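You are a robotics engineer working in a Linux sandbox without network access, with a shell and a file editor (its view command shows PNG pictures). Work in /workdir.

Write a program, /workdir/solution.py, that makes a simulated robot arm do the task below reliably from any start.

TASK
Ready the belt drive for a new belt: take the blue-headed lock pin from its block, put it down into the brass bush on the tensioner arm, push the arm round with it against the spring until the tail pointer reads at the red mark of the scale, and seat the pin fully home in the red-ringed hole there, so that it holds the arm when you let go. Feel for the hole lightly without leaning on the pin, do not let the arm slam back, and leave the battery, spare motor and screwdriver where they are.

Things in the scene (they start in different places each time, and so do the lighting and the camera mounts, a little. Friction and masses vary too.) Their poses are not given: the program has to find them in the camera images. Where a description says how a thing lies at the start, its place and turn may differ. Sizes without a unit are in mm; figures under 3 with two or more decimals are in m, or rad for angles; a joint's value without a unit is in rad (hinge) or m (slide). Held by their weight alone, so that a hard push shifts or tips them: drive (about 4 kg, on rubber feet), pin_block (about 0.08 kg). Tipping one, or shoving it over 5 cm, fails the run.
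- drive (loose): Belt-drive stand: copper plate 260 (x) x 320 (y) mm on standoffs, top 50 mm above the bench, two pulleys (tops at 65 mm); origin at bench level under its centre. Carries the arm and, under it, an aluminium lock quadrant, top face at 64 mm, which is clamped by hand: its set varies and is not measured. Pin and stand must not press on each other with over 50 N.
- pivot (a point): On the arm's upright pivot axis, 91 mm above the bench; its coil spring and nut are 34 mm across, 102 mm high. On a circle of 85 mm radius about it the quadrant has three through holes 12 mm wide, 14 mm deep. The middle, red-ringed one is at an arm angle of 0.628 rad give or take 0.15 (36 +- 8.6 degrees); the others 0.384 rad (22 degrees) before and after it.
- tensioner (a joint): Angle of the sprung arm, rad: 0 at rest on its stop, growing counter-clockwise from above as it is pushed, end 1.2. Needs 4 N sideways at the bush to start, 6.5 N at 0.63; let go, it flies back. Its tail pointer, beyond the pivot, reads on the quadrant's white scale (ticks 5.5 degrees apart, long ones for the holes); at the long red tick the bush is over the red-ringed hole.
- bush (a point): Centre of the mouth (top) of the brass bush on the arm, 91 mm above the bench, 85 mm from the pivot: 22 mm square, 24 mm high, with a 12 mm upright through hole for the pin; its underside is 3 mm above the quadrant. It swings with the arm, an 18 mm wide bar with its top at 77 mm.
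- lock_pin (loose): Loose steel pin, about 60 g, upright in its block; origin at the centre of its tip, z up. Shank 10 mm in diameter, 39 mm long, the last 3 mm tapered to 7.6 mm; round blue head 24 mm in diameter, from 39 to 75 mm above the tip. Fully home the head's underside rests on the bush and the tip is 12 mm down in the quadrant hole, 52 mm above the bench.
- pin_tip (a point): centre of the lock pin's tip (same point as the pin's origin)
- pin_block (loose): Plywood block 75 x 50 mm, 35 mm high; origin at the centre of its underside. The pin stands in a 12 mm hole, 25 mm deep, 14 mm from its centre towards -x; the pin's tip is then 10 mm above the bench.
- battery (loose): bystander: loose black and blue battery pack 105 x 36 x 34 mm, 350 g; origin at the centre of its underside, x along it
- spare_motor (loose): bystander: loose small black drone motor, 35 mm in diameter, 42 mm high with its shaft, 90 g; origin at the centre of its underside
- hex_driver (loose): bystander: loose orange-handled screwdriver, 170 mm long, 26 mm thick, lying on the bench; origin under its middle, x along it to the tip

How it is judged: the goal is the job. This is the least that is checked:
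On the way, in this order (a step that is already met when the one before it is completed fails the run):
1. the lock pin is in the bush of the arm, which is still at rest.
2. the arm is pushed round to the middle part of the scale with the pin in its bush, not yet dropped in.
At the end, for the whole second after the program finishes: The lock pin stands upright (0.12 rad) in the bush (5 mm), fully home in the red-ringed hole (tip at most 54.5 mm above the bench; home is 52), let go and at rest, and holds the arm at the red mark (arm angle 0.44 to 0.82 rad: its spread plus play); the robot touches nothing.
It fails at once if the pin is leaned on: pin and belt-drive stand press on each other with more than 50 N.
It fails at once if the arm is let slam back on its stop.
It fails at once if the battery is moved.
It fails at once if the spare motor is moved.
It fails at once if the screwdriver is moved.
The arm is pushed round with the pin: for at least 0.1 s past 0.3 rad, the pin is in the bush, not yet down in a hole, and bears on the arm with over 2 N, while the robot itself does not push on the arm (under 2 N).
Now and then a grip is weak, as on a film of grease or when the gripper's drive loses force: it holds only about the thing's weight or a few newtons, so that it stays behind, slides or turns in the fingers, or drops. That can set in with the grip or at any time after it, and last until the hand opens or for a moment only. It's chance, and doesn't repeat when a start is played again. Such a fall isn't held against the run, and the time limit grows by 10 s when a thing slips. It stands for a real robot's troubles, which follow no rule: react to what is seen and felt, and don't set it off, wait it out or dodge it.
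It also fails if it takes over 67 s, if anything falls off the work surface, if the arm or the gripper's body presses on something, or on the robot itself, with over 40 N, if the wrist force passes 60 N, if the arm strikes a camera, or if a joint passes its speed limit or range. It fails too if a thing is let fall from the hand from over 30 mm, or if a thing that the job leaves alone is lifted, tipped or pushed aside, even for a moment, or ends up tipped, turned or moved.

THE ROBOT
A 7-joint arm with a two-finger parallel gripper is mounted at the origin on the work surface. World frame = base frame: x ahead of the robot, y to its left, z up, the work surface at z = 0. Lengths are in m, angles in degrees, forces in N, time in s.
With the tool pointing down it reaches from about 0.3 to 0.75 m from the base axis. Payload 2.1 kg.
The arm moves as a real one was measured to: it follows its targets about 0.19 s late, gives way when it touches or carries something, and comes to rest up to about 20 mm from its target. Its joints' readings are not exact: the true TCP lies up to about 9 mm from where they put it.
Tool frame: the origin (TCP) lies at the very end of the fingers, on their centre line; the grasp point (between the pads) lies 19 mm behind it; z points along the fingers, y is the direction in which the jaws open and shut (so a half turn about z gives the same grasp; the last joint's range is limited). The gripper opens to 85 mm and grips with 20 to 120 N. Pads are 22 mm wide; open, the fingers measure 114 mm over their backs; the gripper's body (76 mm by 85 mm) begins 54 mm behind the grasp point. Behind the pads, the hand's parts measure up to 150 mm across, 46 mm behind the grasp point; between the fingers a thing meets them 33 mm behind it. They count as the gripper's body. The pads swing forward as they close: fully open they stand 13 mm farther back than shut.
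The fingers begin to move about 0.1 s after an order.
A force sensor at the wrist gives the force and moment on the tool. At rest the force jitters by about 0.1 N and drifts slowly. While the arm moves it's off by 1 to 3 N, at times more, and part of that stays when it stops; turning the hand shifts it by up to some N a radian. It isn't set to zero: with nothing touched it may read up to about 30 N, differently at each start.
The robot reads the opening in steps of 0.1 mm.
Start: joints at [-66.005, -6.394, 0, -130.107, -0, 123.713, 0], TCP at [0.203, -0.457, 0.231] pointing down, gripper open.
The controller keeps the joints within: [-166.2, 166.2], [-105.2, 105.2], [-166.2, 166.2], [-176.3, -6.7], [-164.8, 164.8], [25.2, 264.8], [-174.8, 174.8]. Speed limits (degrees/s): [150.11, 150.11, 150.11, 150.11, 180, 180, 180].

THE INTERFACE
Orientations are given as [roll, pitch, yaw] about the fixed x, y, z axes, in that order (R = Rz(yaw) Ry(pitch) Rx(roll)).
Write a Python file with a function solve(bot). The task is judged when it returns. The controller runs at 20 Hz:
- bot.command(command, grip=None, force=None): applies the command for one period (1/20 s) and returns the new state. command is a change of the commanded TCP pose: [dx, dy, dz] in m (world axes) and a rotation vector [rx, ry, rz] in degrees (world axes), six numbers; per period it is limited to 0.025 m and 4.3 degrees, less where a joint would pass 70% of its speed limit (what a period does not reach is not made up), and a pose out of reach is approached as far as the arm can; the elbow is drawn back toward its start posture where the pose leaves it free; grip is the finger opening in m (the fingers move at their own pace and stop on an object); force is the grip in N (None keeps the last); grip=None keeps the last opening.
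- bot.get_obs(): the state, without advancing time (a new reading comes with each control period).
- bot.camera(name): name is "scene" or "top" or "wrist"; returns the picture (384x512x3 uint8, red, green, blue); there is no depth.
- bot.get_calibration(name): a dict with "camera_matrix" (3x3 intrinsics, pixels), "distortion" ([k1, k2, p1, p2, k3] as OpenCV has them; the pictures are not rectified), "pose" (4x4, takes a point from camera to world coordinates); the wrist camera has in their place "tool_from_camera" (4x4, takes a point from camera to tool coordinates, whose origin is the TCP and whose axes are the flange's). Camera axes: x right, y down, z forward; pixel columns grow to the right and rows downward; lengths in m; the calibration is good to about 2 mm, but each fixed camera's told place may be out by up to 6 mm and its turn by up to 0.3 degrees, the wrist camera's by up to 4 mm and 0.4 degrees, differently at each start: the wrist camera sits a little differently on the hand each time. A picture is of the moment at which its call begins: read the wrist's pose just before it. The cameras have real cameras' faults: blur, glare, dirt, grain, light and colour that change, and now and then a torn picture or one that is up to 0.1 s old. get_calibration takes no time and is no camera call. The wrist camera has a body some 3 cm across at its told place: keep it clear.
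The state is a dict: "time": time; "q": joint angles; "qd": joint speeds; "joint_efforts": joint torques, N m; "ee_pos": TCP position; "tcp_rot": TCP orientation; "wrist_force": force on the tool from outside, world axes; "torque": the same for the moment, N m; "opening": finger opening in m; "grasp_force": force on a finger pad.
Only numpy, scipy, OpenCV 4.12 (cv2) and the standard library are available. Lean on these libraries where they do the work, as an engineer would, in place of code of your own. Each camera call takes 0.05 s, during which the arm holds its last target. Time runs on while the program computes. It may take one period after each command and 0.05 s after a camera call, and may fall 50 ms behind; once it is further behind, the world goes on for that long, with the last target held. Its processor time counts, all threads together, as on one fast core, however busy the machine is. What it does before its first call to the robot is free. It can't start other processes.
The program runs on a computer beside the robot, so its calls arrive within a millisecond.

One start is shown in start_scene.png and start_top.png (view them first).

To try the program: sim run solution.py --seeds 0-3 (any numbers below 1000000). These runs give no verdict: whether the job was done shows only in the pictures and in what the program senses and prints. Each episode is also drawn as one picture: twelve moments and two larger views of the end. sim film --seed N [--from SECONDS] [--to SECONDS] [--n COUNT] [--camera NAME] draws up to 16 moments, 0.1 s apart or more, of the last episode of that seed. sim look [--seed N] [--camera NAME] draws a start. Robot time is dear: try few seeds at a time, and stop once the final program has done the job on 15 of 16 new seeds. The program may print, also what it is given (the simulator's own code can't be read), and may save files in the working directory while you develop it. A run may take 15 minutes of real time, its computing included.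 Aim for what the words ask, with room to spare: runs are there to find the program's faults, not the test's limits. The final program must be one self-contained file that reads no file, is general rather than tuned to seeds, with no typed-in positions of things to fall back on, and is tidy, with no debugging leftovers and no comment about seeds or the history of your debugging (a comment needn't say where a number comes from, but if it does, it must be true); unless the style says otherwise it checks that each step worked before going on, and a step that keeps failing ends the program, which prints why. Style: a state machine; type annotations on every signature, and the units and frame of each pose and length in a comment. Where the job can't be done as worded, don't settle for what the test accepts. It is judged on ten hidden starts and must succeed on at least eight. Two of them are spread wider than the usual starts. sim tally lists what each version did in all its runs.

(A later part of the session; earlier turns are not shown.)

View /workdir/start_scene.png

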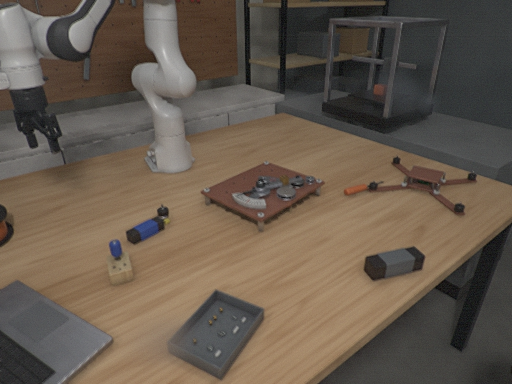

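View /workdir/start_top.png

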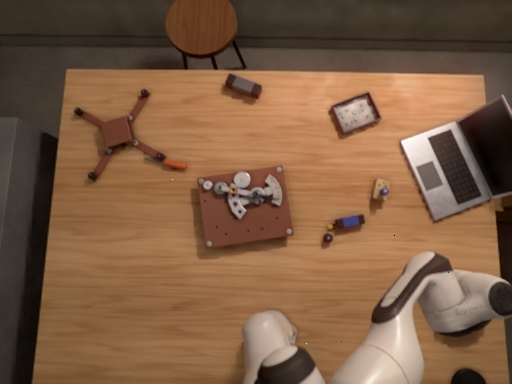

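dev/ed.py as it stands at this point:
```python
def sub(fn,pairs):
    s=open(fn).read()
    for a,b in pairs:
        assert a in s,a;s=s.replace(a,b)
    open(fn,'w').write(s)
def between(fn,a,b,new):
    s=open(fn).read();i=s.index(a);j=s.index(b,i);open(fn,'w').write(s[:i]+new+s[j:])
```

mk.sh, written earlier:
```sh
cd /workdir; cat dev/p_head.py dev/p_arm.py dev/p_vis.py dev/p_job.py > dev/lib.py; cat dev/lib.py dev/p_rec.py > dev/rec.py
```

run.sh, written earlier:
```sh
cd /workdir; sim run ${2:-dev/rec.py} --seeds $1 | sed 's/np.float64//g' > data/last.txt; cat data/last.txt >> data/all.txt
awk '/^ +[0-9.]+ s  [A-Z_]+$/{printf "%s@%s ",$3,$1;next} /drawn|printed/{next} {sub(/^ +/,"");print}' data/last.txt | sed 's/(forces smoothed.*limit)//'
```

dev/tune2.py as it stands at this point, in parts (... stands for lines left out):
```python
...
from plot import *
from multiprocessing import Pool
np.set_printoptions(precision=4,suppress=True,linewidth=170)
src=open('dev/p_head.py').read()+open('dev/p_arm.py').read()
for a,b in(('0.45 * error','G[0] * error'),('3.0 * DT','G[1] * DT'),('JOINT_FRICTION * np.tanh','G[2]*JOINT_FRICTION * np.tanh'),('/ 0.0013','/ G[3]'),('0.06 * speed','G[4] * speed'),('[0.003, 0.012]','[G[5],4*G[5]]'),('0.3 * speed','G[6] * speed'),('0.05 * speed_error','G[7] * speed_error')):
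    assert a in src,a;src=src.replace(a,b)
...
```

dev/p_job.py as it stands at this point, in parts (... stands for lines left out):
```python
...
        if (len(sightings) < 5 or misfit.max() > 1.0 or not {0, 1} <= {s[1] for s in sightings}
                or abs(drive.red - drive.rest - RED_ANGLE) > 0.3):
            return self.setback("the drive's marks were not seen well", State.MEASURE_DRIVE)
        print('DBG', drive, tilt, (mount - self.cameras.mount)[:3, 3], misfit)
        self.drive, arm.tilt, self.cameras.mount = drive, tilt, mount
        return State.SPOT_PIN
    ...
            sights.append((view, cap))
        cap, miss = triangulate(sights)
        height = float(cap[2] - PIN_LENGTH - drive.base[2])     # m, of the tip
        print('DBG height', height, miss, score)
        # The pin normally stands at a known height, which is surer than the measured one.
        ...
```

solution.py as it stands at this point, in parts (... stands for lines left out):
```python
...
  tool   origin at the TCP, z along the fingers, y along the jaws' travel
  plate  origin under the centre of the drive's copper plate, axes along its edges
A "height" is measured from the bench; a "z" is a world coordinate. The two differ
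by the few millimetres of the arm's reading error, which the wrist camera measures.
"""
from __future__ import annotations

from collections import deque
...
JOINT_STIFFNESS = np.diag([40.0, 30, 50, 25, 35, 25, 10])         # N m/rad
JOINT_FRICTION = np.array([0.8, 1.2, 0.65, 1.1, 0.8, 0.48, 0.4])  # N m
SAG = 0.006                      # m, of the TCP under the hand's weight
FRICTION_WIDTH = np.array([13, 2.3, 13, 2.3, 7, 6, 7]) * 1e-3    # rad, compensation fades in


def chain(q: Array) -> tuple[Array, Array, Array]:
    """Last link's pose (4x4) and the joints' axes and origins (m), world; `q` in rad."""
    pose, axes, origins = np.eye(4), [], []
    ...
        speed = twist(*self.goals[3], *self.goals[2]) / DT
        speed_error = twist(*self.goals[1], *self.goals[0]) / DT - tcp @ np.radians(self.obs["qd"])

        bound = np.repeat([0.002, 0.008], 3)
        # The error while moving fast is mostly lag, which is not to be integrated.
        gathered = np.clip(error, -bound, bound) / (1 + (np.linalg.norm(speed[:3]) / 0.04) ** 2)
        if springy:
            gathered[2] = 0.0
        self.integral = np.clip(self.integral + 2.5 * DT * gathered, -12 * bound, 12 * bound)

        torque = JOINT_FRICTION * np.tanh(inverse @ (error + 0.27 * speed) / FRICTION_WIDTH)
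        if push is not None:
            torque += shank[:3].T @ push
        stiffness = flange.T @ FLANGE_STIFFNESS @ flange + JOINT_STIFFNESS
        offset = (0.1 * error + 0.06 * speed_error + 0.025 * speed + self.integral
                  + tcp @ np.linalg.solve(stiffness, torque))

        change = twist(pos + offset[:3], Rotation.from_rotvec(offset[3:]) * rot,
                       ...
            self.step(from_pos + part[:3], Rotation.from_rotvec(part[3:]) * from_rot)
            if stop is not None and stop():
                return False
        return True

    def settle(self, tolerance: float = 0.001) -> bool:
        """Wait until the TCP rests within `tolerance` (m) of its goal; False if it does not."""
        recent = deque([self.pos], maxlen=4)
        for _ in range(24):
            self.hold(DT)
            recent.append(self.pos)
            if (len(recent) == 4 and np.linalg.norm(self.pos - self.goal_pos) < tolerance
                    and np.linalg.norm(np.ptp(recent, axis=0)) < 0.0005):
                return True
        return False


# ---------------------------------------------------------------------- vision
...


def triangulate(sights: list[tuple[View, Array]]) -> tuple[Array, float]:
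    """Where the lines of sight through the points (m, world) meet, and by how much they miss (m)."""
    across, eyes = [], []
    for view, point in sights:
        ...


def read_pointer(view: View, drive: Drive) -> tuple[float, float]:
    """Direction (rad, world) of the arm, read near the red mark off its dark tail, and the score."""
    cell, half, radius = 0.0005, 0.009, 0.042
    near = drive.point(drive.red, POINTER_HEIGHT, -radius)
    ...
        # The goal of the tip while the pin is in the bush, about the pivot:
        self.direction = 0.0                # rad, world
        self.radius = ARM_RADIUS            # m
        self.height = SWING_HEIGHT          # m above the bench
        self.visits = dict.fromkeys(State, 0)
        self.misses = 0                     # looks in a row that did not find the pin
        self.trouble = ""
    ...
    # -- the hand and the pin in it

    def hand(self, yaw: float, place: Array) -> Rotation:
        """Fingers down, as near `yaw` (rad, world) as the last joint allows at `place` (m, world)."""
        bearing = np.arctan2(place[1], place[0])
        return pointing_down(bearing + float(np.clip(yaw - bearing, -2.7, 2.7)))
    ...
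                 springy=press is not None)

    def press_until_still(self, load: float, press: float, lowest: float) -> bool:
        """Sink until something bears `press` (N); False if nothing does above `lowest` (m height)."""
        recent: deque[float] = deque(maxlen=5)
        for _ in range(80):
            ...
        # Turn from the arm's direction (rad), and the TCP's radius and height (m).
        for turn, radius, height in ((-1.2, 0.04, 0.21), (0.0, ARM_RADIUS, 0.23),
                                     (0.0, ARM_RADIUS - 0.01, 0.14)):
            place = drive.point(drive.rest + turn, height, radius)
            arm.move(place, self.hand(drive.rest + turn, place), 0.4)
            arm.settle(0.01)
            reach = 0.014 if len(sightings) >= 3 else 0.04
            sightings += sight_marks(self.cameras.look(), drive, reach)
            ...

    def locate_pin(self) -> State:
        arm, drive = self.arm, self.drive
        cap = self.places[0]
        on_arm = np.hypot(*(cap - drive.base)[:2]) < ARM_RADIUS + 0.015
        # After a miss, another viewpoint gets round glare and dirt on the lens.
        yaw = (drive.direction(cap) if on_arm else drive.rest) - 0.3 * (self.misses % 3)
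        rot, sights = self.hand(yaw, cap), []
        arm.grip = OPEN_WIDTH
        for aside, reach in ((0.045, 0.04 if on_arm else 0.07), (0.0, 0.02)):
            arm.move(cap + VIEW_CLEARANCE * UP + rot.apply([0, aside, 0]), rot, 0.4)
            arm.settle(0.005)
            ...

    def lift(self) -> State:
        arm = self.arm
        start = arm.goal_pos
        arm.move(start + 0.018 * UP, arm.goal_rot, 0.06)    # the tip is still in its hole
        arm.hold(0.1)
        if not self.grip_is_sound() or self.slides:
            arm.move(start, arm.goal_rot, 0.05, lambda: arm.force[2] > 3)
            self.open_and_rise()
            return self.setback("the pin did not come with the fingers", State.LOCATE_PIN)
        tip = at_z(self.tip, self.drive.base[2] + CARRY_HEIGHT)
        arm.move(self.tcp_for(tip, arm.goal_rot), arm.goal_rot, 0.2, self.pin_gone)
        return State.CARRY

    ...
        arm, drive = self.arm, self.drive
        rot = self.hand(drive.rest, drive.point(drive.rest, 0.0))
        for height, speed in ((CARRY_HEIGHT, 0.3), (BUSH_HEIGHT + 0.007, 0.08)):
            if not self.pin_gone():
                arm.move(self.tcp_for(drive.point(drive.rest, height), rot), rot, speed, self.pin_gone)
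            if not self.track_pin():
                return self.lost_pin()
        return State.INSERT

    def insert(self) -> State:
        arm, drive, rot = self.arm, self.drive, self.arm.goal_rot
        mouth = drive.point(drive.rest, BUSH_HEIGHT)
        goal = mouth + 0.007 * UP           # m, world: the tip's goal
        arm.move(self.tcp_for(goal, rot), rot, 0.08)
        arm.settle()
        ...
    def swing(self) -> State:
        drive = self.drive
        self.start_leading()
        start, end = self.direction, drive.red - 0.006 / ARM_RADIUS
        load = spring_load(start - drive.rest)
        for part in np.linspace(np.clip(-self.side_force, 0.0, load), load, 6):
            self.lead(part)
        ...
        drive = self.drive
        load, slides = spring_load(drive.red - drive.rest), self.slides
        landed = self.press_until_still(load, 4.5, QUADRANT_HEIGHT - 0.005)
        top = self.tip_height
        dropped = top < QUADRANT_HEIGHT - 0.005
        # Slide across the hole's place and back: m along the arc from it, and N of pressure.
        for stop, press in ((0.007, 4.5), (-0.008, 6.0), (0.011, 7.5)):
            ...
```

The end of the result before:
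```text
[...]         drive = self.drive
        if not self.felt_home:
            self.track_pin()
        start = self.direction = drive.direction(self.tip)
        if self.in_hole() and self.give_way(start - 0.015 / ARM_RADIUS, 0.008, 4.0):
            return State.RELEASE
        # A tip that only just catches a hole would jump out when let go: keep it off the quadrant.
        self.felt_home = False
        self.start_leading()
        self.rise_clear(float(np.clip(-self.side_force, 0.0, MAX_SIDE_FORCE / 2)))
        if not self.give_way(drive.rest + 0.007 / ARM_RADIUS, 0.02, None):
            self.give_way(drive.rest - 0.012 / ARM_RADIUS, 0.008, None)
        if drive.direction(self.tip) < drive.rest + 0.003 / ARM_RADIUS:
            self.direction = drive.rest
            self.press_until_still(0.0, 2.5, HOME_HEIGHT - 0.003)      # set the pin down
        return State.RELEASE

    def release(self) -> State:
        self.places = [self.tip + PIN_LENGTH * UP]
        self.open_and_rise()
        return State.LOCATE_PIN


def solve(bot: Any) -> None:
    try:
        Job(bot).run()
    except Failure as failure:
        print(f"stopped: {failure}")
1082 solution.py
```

```bash
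cd /workdir; python3 - <<'E'
import sys;sys.path.insert(0,'dev')
from ed import *
A='dev/p_arm.py';V='dev/p_vis.py';J='dev/p_job.py';H='dev/p_head.py'
sub(A,[('''    def settle(self, tolerance: float = 0.001) -> bool:
        """Wait until the TCP rests within `tolerance` (m) of its goal; False if it does not."""
''','''    def settle(self, tolerance: float = 0.001) -> None:
        """Wait, for 1.2 s at most, until the TCP rests within `tolerance` (m) of its goal."""
'''),('''                return True
        return False

''','''                return

'''),
('''        bound = np.repeat([0.002, 0.008], 3)
''','''        bound = np.repeat([0.002, 0.008], 3)         # m and rad
'''),
('2.5 * DT * gathered, -12','INTEGRAL_GAIN * DT * gathered,\n                                -12'),
('''(0.1 * error + 0.06 * speed_error + 0.025 * speed + self.integral
''','''(GAIN * error + DAMPING * speed_error + LEAD * speed + self.integral
'''),('0.27 * speed','FRICTION_LEAD * speed'),
('''compensation fades in
''','''compensation fades in
FRICTION_LEAD = 0.27             # s, look-ahead for the direction of friction
GAIN, INTEGRAL_GAIN, DAMPING, LEAD = 0.1, 2.5, 0.06, 0.025         # 1, 1/s, s, s
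'''),
('''        torque = JOINT_FRICTION * np.tanh(inverse @ (error + FRICTION_LEAD * speed) / FRICTION_WIDTH)
''','''        # Offset the target by as much as the springs need to overcome friction and the load.
        to_go = inverse @ (error + FRICTION_LEAD * speed)       # rad, per joint
        torque = JOINT_FRICTION * np.tanh(to_go / FRICTION_WIDTH)
''')])
sub(V,[('"""Where the lines of sight through the points (m, world) meet, and by how much they miss (m)."""','"""Where the lines of sight through the points meet (m, world), and their miss (m)."""'),
('"""Direction (rad, world) of the arm, read near the red mark off its dark tail, and the score."""','"""Direction (rad, world) of the arm, read off its dark tail near the red mark, and score."""')])
sub(J,[('"""Fingers down, as near `yaw` (rad, world) as the last joint allows at `place` (m, world)."""','"""Fingers down at `place` (m, world), as near `yaw` (rad, world) as the wrist allows."""'),
('"""Sink until something bears `press` (N); False if nothing does above `lowest` (m height)."""','"""Sink until something bears `press` (N); False if nothing does above height `lowest`."""'),
('''            if not self.pin_gone():
                arm.move(self.tcp_for(drive.point(drive.rest, height), rot), rot, speed, self.pin_gone)
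''','''            tip = drive.point(drive.rest, height)       # m, world
            if not self.pin_gone():
                arm.move(self.tcp_for(tip, rot), rot, speed, self.pin_gone)
'''),
('''            place = drive.point(drive.rest + turn, height, radius)
            arm.move(place, self.hand(drive.rest + turn, place), 0.4)
''','''            yaw = drive.rest + turn - 0.15 * ((self.visits[State.MEASURE_DRIVE] - 1) % 4)
            place = drive.point(yaw, height, radius)    # m, world; a retry moves it a little
            arm.move(place, self.hand(yaw, place), 0.4)
'''),
('else 0.04\n','else 0.04      # m\n'),
('''        cap = self.places[0]
''','''        cap = self.places[0]                # m, world
'''),
('''        for aside, reach in''','''        # Two views side by side: m along tool y, and m of search round the expected place.
        for aside, reach in'''),
('        start = arm.goal_pos\n','        start = arm.goal_pos                # m, world\n'),
('''        tip = at_z(self.tip, self.drive.base[2] + CARRY_HEIGHT)
''','''        tip = at_z(self.tip, self.drive.base[2] + CARRY_HEIGHT)     # m, world
'''),
('''        mouth = drive.point(drive.rest, BUSH_HEIGHT)
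''','''        mouth = drive.point(drive.rest, BUSH_HEIGHT)        # m, world
'''),
('drive.red - 0.006 / ARM_RADIUS\n','drive.red - 0.006 / ARM_RADIUS     # rad, world\n'),
('        top = self.tip_height\n','        top = self.tip_height               # m above the bench\n'),
('# m above the bench\n        self.visits','# m above the bench\n        self.visits'),
])
sub(H,[('by the few millimetres of the arm\'s reading error, which the wrist camera measures.\n','by the few millimetres of the arm\'s reading error, which the wrist camera measures.\nThe "cap" is the centre of the pale disc on top of the pin\'s head.\n')])
E
sh dev/mk.sh; grep -v "print('DBG" dev/lib.py > solution.py; python3 -c "import solution"; awk 'length>100{print FILENAME":"NR": "length}' solution.py; sed -n '1,/the state machine/p' solution.py | head -330; grep -c "^def \|    def " solution.py; grep -o "def [a-z_]*" solution.py | sort | uniq -d
```

```bash
cd /workdir; sh dev/run.sh 100-107 solution.py; grep drawn data/last.txt
```

```text
"""Lock the belt drive's tensioner arm at its red mark with the lock pin.

Units: m, rad, s and N unless a comment says otherwise; pixels are (column, row).
Frames:
  world  the robot's base frame, as the joint readings give it; z up
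  tool   origin at the TCP, z along the fingers, y along the jaws' travel
  plate  origin under the centre of the drive's copper plate, axes along its edges
A "height" is measured from the bench; a "z" is a world coordinate. The two differ
by the few millimetres of the arm's reading error, which the wrist camera measures.
The "cap" is the centre of the pale disc on top of the pin's head.
"""
from __future__ import annotations

from collections import deque
from dataclasses import dataclass
from enum import Enum, auto
from typing import Any, Callable

import cv2
import numpy as np
from scipy.optimize import least_squares
from scipy.spatial.transform import Rotation

Array = np.ndarray
cv2.setNumThreads(1)

DT = 0.05                        # s, control period
UP = np.array([0.0, 0.0, 1.0])   # world

# The drive: heights above the bench and lengths in m, angles in rad.
PLATE_HALF = (0.130, 0.160)      # plate frame
PLATE_HEIGHT = 0.050
PIVOT_ON_PLATE = (0.030, -0.050)  # plate frame
REST_ON_PLATE = 1.22             # direction of the arm on its stop, plate frame
ARM_RADIUS = 0.085               # pivot to bush, and pivot to the holes
TICK_RADIUS = 0.078              # pivot to the middle of the red tick
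RED_ANGLE = 0.628                # nominal arm angle of the red-ringed hole
HOLE_RADIUS = 0.006
HOLE_PITCH = 0.384
QUADRANT_HEIGHT = 0.064
RING_HEIGHT = 0.0652             # the red ring stands a little proud of the quadrant
POINTER_HEIGHT = 0.075
BUSH_HEIGHT = 0.091
HOME_HEIGHT = 0.052              # the pin's tip when fully home

# The pin: lengths in m.
PIN_LENGTH = 0.076               # from the tip to the top of the disc on the head
SHANK_LENGTH = 0.039
HEAD_RADIUS = 0.012
CAP_RADIUS = 0.0053              # the pale disc in the middle of the head's top
BLOCK_TIP_HEIGHT = 0.010         # the pin's tip when it stands in its block


class Failure(Exception):
    """A step keeps failing; the message says why."""


def heading(angle: float) -> Array:
    """Horizontal unit vector at `angle` (rad) from world x."""
    return np.array([np.cos(angle), np.sin(angle), 0.0])


def wrap(angle: float) -> float:
    """`angle` (rad) brought into -pi..pi."""
    return float((angle + np.pi) % (2 * np.pi) - np.pi)


def at_z(point: Array, z: float) -> Array:
    """`point` (m, world) moved vertically to `z`."""
    return np.array([point[0], point[1], z])


def pointing_down(yaw: float) -> Rotation:
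    """World-from-tool rotation with the fingers down and tool x at `yaw` (rad)."""
    return Rotation.from_euler("xyz", [np.pi, 0.0, yaw])


# ---------------------------------------------------------------- the robot arm

# Modified Denavit-Hartenberg rows: a (m), d (m), alpha (degrees).
LINKS = ((0, 0.333, 0), (0, 0, -90), (0, 0.316, 90), (0.0825, 0, 90),
         (-0.0825, 0.384, -90), (0, 0, 90), (0.088, 0, 90))
FLANGE_OFFSET = 0.107            # m, along the last joint's axis
TCP_OFFSET = 0.2804              # m, along the last joint's axis
START_JOINTS = np.radians([-66.005, -6.394, 0, -130.107, 0, 123.713, 0])
JOINT_STEP = 0.6 * DT * np.radians([150, 150, 150, 150, 180, 180, 180])  # rad per period
# The arm behaves as springs at the flange and in the joints, with dry joint friction.
FLANGE_STIFFNESS = np.diag([400.0, 400, 400, 15, 15, 15])         # N/m, N m/rad
JOINT_STIFFNESS = np.diag([40.0, 30, 50, 25, 35, 25, 10])         # N m/rad
JOINT_FRICTION = np.array([0.8, 1.2, 0.65, 1.1, 0.8, 0.48, 0.4])  # N m
SAG = 0.006                      # m, of the TCP under the hand's weight
FRICTION_WIDTH = np.array([13, 2.3, 13, 2.3, 7, 6, 7]) * 1e-3    # rad, compensation fades in
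FRICTION_LEAD = 0.27             # s, look-ahead for the direction of friction
GAIN, INTEGRAL_GAIN, DAMPING, LEAD = 0.1, 2.5, 0.06, 0.025         # 1, 1/s, s, s


def chain(q: Array) -> tuple[Array, Array, Array]:
    """Last link's pose (4x4) and the joints' axes and origins (m), world; `q` in rad."""
    pose, axes, origins = np.eye(4), [], []
    for (a, d, alpha), angle in zip(LINKS, q):
        ca, sa = np.cos(np.radians(alpha)), np.sin(np.radians(alpha))
        c, s = np.cos(angle), np.sin(angle)
        pose = pose @ np.array([[c, -s, 0, a], [s * ca, c * ca, -sa, -d * sa],
                                [s * sa, c * sa, ca, d * ca], [0, 0, 0, 1]])
        axes.append(pose[:3, 2])
        origins.append(pose[:3, 3])
    return pose, np.array(axes), np.array(origins)


def jacobians(q: Array, offsets: tuple[float, ...]) -> list[Array]:
    """World Jacobians (6x7) of points `offsets` (m) along the last joint's axis."""
    pose, axes, origins = chain(q)
    return [np.vstack([np.cross(axes, pose[:3, 3] + offset * pose[:3, 2] - origins).T, axes.T])
            for offset in offsets]


def twist(pos: Array, rot: Rotation, from_pos: Array, from_rot: Rotation) -> Array:
    """Shift (m) and rotation vector (rad), world axes, from one pose to another."""
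    return np.r_[pos - from_pos, (rot * from_rot.inv()).as_rotvec()]


def tilted(pos: Array, tilt: Array) -> Rotation:
    """The turn (world) from the read to the true tool orientation at TCP `pos` (m, world).

    `tilt` is its rotation vector (rad) in axes that swing with the arm about world z.
    """
    swing = Rotation.from_rotvec(np.arctan2(pos[1], pos[0]) * UP)
    return Rotation.from_rotvec(swing.apply(tilt))


class Arm:
    """Servo loop that makes the soft, sticky arm follow TCP goals to about a millimetre."""

    def __init__(self, bot: Any) -> None:
        self.bot = bot
        self.obs: dict[str, Any] = bot.get_obs()
        start = chain(START_JOINTS)[0]
        self.sent_pos = start[:3, 3] + TCP_OFFSET * start[:3, 2]   # m, world: commanded TCP
        self.sent_rot = Rotation.from_matrix(start[:3, :3])
        self.goal_pos, self.goal_rot = self.sent_pos.copy(), self.sent_rot  # m, world
        self.goals = deque([(self.goal_pos, self.goal_rot)] * 4, maxlen=4)  # spans the lag
        self.tilt = np.zeros(3)                      # rad, see `tilted`
        self.integral = np.r_[SAG * UP, 0, 0, 0]     # m and rad, world axes
        self.force_zero = np.array(self.obs["wrist_force"])   # N, world
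        self.forces = deque([self.force_zero], maxlen=6)
        self.grip: float | None = None               # m, ordered opening
        self.grip_force: float | None = None         # N

    @property
    def time(self) -> float:
        return float(self.obs["time"])

    @property
    def pos(self) -> Array:
        """TCP position (m, world)."""
        return np.array(self.obs["ee_pos"])

    @property
    def rot(self) -> Rotation:
        """World-from-tool rotation."""
        read = Rotation.from_euler("xyz", self.obs["tcp_rot"], degrees=True)
        return tilted(self.pos, self.tilt) * read

    @property
    def force(self) -> Array:
        """Force on the tool (N, world) since the last tare, lightly smoothed."""
        return np.mean(list(self.forces)[-2:], axis=0) - self.force_zero

    @property
    def opening(self) -> float:
        """Finger opening (m)."""
        return float(self.obs["opening"])

    def tare(self) -> None:
        """Take the last readings as zero force; nothing may be touched."""
        self.force_zero = np.mean(self.forces, axis=0)

    def step(self, pos: Array, rot: Rotation, push: Array | None = None,
             springy: bool = False) -> None:
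        """Servo for one period towards the TCP goal `pos` (m, world), `rot`.

        `push` is a force (N, world) that the held pin's shank is expected to exert.
        With `springy` the arm gives way vertically instead of insisting on the goal.
        """
        self.goal_pos, self.goal_rot = np.array(pos), rot
        self.goals.append((self.goal_pos, rot))
        flange, tcp, shank = jacobians(np.radians(self.obs["q"]),
                                       (FLANGE_OFFSET, TCP_OFFSET, TCP_OFFSET + 0.03))
        inverse = np.linalg.pinv(tcp)
        error = twist(*self.goals[0], self.pos, self.rot)
        speed = twist(*self.goals[3], *self.goals[2]) / DT
        speed_error = twist(*self.goals[1], *self.goals[0]) / DT - tcp @ np.radians(self.obs["qd"])

        bound = np.repeat([0.002, 0.008], 3)         # m and rad
        # The error while moving fast is mostly lag, which is not to be integrated.
        gathered = np.clip(error, -bound, bound) / (1 + (np.linalg.norm(speed[:3]) / 0.04) ** 2)
        if springy:
            gathered[2] = 0.0
        self.integral = np.clip(self.integral + INTEGRAL_GAIN * DT * gathered,
                                -12 * bound, 12 * bound)

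        # Offset the target by as much as the springs need to overcome friction and the load.
        to_go = inverse @ (error + FRICTION_LEAD * speed)       # rad, per joint
        torque = JOINT_FRICTION * np.tanh(to_go / FRICTION_WIDTH)
        if push is not None:
            torque += shank[:3].T @ push
        stiffness = flange.T @ FLANGE_STIFFNESS @ flange + JOINT_STIFFNESS
        offset = (GAIN * error + DAMPING * speed_error + LEAD * speed + self.integral
                  + tcp @ np.linalg.solve(stiffness, torque))

        change = twist(pos + offset[:3], Rotation.from_rotvec(offset[3:]) * rot,
                       self.sent_pos, self.sent_rot)
        # Stay inside the controller's limits, so that the commanded pose stays known.
        change /= max(1.0, np.linalg.norm(change[:3]) / 0.024,
                      np.linalg.norm(change[3:]) / np.radians(4.2),
                      np.max(np.abs(inverse @ change) / JOINT_STEP))
        self.sent_pos = self.sent_pos + change[:3]
        self.sent_rot = Rotation.from_rotvec(change[3:]) * self.sent_rot
        self.obs = self.bot.command(np.r_[change[:3], np.degrees(change[3:])],
                                    grip=self.grip, force=self.grip_force)
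        self.forces.append(np.array(self.obs["wrist_force"]))

    def hold(self, duration: float) -> None:
        """Keep the present goal for `duration` (s)."""
        for _ in range(round(duration / DT)):
            self.step(self.goal_pos, self.goal_rot)

    def move(self, pos: Array, rot: Rotation, speed: float = 0.30,
             stop: Callable[[], bool] | None = None) -> bool:
        """Move straight to `pos` (m, world) at up to `speed` (m/s); False if `stop` fired."""
        from_pos, from_rot = self.goal_pos, self.goal_rot
        way = twist(pos, rot, from_pos, from_rot)
        length, turn = np.linalg.norm(way[:3]), np.linalg.norm(way[3:])
        duration = max(1.5 * length / speed, 1.5 * turn / np.radians(65),
                       np.sqrt(6 * length / 0.8), DT)
        count = int(np.ceil(duration / DT))
        for u in np.arange(1, count + 1) / count:
            part = u * u * (3 - 2 * u) * way
            self.step(from_pos + part[:3], Rotation.from_rotvec(part[3:]) * from_rot)
            if stop is not None and stop():
                return False
        return True

    def settle(self, tolerance: float = 0.001) -> None:
        """Wait, for 1.2 s at most, until the TCP rests within `tolerance` (m) of its goal."""
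        recent = deque([self.pos], maxlen=4)
        for _ in range(24):
            self.hold(DT)
            recent.append(self.pos)
            if (len(recent) == 4 and np.linalg.norm(self.pos - self.goal_pos) < tolerance
                    and np.linalg.norm(np.ptp(recent, axis=0)) < 0.0005):
                return


# ---------------------------------------------------------------------- vision

MIN_SCORE = 0.65  # least normalised correlation that counts as a find


@dataclass
class View:
    """An undistorted picture and where it was taken."""
    image: Array        # float32, red, green, blue
    matrix: Array       # 3x3 intrinsics, pixels
    tool: Array         # 4x4 world-from-tool (m); identity for a fixed camera
    mount: Array        # 4x4 tool-from-camera (m)

    def project(self, points: Array) -> Array:
        """Pixels of `points` (m, world)."""
        pose = self.tool @ self.mount
        rays = (points - pose[:3, 3]) @ pose[:3, :3] @ self.matrix.T
        return rays[..., :2] / rays[..., 2:]

    @property
    def eye(self) -> Array:
        """The camera's centre (m, world)."""
        return (self.tool @ self.mount)[:3, 3]

    def at_level(self, point: Array, z: float) -> Array:
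        """`point` (m, world) moved along its line of sight to the level `z` (m, world)."""
        ray = point - self.eye
        return self.eye + ray * (z - self.eye[2]) / ray[2]

    def plan(self, centre: Array, angle: float, half: float, cell: float) -> Array:
        """The level square round `centre` (m, world) as seen from straight above.

        It reaches `half` (m) each way in cells of `cell` (m); its columns grow
        along the direction `angle` (rad, world) and its rows to the left of that.
        """
        n = round(half / cell)
        corners = np.array([[-n, -n], [n, -n], [n, n], [-n, n]], np.float32)
        axes = cell * np.array([heading(angle), heading(angle + np.pi / 2)])
        pixels = self.project(centre + corners @ axes).astype(np.float32)
        return cv2.warpPerspective(self.image, cv2.getPerspectiveTransform(pixels, corners + n),
                                   (2 * n + 1, 2 * n + 1), borderMode=cv2.BORDER_REPLICATE)


def triangulate(sights: list[tuple[View, Array]]) -> tuple[Array, float]:
    """Where the lines of sight through the points meet (m, world), and their miss (m)."""
    across, eyes = [], []
    for view, point in sights:
        ray = (point - view.eye) / np.linalg.norm(point - view.eye)
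        across.append(np.eye(3) - np.outer(ray, ray))
        eyes.append(across[-1] @ view.eye)
    point = np.linalg.lstsq(np.vstack(across), np.hstack(eyes), rcond=None)[0]
    return point, float(np.linalg.norm(np.vstack(across) @ point - np.hstack(eyes)))


def grid(half: float, cell: float) -> tuple[Array, Array]:
    """Coordinates (m) from the centre, along and across, of the cells of a plan."""
    line = np.arange(-round(half / cell), round(half / cell) + 1) * cell
    return tuple(np.meshgrid(line, line))


def mix(image: Array, red: float, green: float, blue: float) -> Array:
    """One channel made as a weighted sum of the three colours."""
    return image @ np.array([red, green, blue], np.float32)


def correlate(picture: Array, template: Array, mask: Array | None = None) -> Array:
    """Normalised correlation of the slightly blurred `template` at each place in `picture`."""
    template = cv2.GaussianBlur(template.astype(np.float32), (0, 0), 1.0)
    mask = None if mask is None else mask.astype(np.uint8)
    scores = cv2.matchTemplate(picture, template, cv2.TM_CCOEFF_NORMED, mask=mask)
    return np.where(np.abs(scores) <= 1.001, scores, 0.0)


def peak(scores: Array, centre: Array, angle: float, cell: float) -> tuple[Array, float]:
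    """Place (m, world) and value of the highest of `scores`, laid out like `View.plan`."""
    row, col = np.unravel_index(np.argmax(scores), scores.shape)
86
def __init__
```

```text
seed 100: ran (34.72 s, 0.07 s of it while the program computed)
peaks : {'wrist_N': 10.28, 'joint_speed': 0.31}
SURVEY@0.0 MEASURE_DRIVE@0.1 SPOT_PIN@7.7 LOCATE_PIN@7.8 GRASP@12.0 LIFT@14.5 CARRY@16.0 INSERT@18.9 SWING@21.8 FEEL@24.8 SEAT@27.2 EASE_OFF@28.5 RELEASE@29.5 LOCATE_PIN@30.6 33.4 s  done: the pin is home and holds the arm at the red mark
seed 101: ran (34.4 s, 0.05 s of it while the program computed)
peaks : {'wrist_N': 10.54, 'joint_speed': 0.32}
SURVEY@0.0 MEASURE_DRIVE@0.1 SPOT_PIN@8.1 LOCATE_PIN@8.2 GRASP@12.0 LIFT@14.4 CARRY@15.9 INSERT@18.6 SWING@21.6 FEEL@24.6 SEAT@27.0 EASE_OFF@28.4 RELEASE@29.4 LOCATE_PIN@30.5 33.1 s  done: the pin is home and holds the arm at the red mark
seed 102: ran (32.22 s, 0.07 s of it while the program computed)
peaks : {'wrist_N': 10.38, 'joint_speed': 0.32}
SURVEY@0.0 MEASURE_DRIVE@0.1 SPOT_PIN@7.0 LOCATE_PIN@7.1 GRASP@11.2 LIFT@13.5 CARRY@15.0 INSERT@16.9 SWING@20.1 FEEL@22.9 SEAT@24.9 EASE_OFF@26.3 RELEASE@26.9 LOCATE_PIN@28.0 30.9 s  done: the pin is home and holds the arm at the red mark
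seed 103: ran (34.56 s, 0.11 s of it while the program computed)
peaks : {'wrist_N': 10.23, 'joint_speed': 0.33}
SURVEY@0.0 MEASURE_DRIVE@0.1 SPOT_PIN@7.8 LOCATE_PIN@8.0 GRASP@12.1 LIFT@14.6 CARRY@16.1 INSERT@19.3 SWING@22.4 FEEL@25.0 SEAT@27.2 EASE_OFF@28.5 RELEASE@29.3 LOCATE_PIN@30.4 33.3 s  done: the pin is home and holds the arm at the red mark
seed 104: ran (34.27 s, 0.22 s of it while the program computed)
peaks : {'wrist_N': 10.19, 'joint_speed': 0.32}
SURVEY@0.0 MEASURE_DRIVE@0.1 SPOT_PIN@7.7 LOCATE_PIN@7.8 GRASP@12.3 LIFT@14.7 CARRY@16.2 INSERT@18.8 SWING@22.0 FEEL@24.7 SEAT@27.0 EASE_OFF@28.4 RELEASE@29.3 LOCATE_PIN@30.4 33.0 s  done: the pin is home and holds the arm at the red mark
seed 105: ran (35.31 s, 0.16 s of it while the program computed)
peaks : {'wrist_N': 9.87, 'joint_speed': 0.32}
SURVEY@0.0 MEASURE_DRIVE@0.1 SPOT_PIN@9.1 LOCATE_PIN@9.3 GRASP@13.4 LIFT@15.7 CARRY@17.2 INSERT@20.3 SWING@23.4 FEEL@25.9 SEAT@28.3 EASE_OFF@29.7 RELEASE@30.4 LOCATE_PIN@31.5 34.0 s  done: the pin is home and holds the arm at the red mark
seed 106: ran (33.48 s, 0.13 s of it while the program computed)
peaks : {'wrist_N': 9.63, 'joint_speed': 0.31}
SURVEY@0.0 MEASURE_DRIVE@0.1 SPOT_PIN@8.2 LOCATE_PIN@8.4 GRASP@12.3 LIFT@14.7 CARRY@16.2 INSERT@18.9 SWING@21.6 FEEL@23.8 SEAT@26.2 EASE_OFF@27.5 RELEASE@28.5 LOCATE_PIN@29.6 32.2 s  done: the pin is home and holds the arm at the red mark
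seed 107: ran (33.84 s, 0.14 s of it while the program computed)
peaks : {'wrist_N': 10.76, 'joint_speed': 0.37}
SURVEY@0.0 MEASURE_DRIVE@0.1 SPOT_PIN@7.0 LOCATE_PIN@7.2 GRASP@11.3 LIFT@13.6 CARRY@15.1 INSERT@17.7 SWING@20.9 FEEL@24.0 SEAT@26.4 EASE_OFF@27.6 RELEASE@28.6 LOCATE_PIN@29.7 32.5 s  done: the pin is home and holds the arm at the red mark
8 run
seed 100 drawn, picture: /workdir/pics/film_36_100.png
seed 101 drawn, picture: /workdir/pics/film_36_101.png
seed 102 drawn, picture: /workdir/pics/film_36_102.png
seed 103 drawn, picture: /workdir/pics/film_36_103.png
seed 104 drawn, picture: /workdir/pics/film_36_104.png
seed 105 drawn, picture: /workdir/pics/film_36_105.png
seed 106 drawn, picture: /workdir/pics/film_36_106.png
seed 107 drawn, picture: /workdir/pics/film_36_107.png
```

View /workdir/pics/film_36_107.png

```bash
cd /workdir; sim tally | tail -12; for n in $(grep -oE "^[A-Z_]+ =" solution.py | tr -d ' ='); do [ $(grep -c "\b$n\b" solution.py) -lt 2 ] && echo unused $n; done
```

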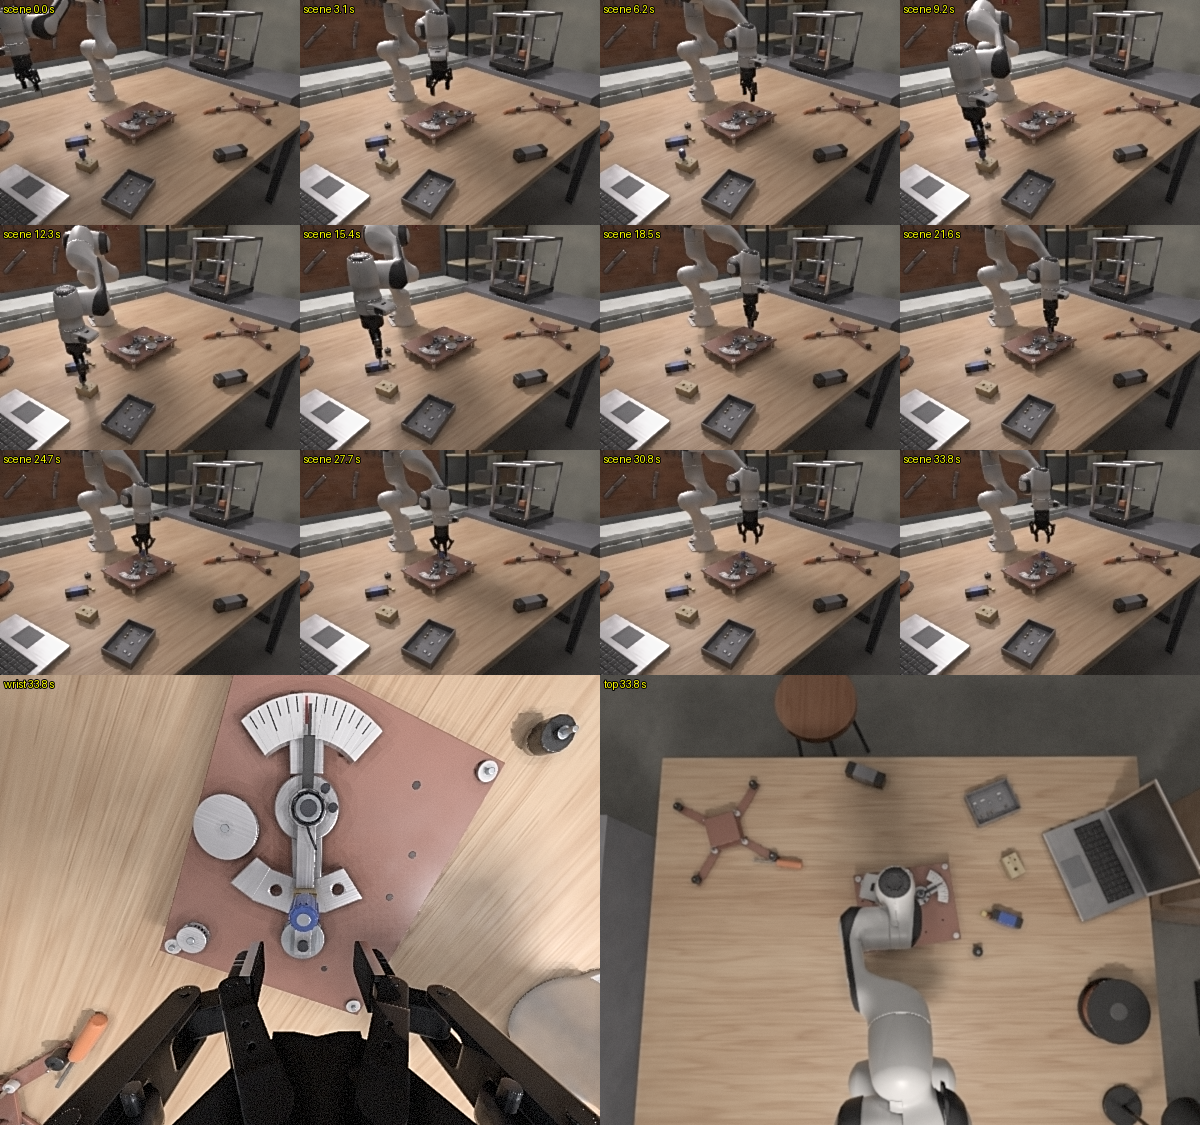

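```text
version 1, dev/e0.py: 1 runs, on seeds 0; peak wrist force 0 N, highest fall 0 mm, largest shift of a thing to be left alone 0 mm
version 2, dev/e1.py: 1 runs, on seeds 0; peak wrist force 1 N, highest fall 0 mm, largest shift of a thing to be left alone 0 mm
version 3, dev/rec.py: 1 runs, on seeds 0; peak wrist force 4 N, highest fall 0 mm, largest shift of a thing to be left alone 1 mm
version 4, dev/rec.py: 7 runs, on seeds 0-6; peak wrist force 12 N, highest fall 0 mm, largest shift of a thing to be left alone 2 mm
version 5, dev/rec.py: 6 runs, on seeds 6-11; peak wrist force 12 N, highest fall 1 mm, largest shift of a thing to be left alone 1 mm
version 6, dev/rec.py: 8 runs, on seeds 12-19; peak wrist force 11 N, highest fall 1 mm, largest shift of a thing to be left alone 0 mm
version 7, dev/rec2.py: 1 runs, on seeds 17; peak wrist force 7 N, highest fall 0 mm, largest shift of a thing to be left alone 0 mm
version 8, dev/fa.py: 1 runs, on seeds 17; peak wrist force 11 N, highest fall 0 mm, largest shift of a thing to be left alone 0 mm
version 9, dev/fb.py: 1 runs, on seeds 20; peak wrist force 11 N, highest fall 0 mm, largest shift of a thing to be left alone 0 mm
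version 10, dev/fc.py: 1 runs, on seeds 21; peak wrist force 10 N, highest fall 0 mm, largest shift of a thing to be left alone 0 mm
version 11, solution.py as it stands: 8 runs, on seeds 100-107; peak wrist force 11 N, highest fall 0 mm, largest shift of a thing to be left alone 1 mm
unused SHANK_LENGTH
```

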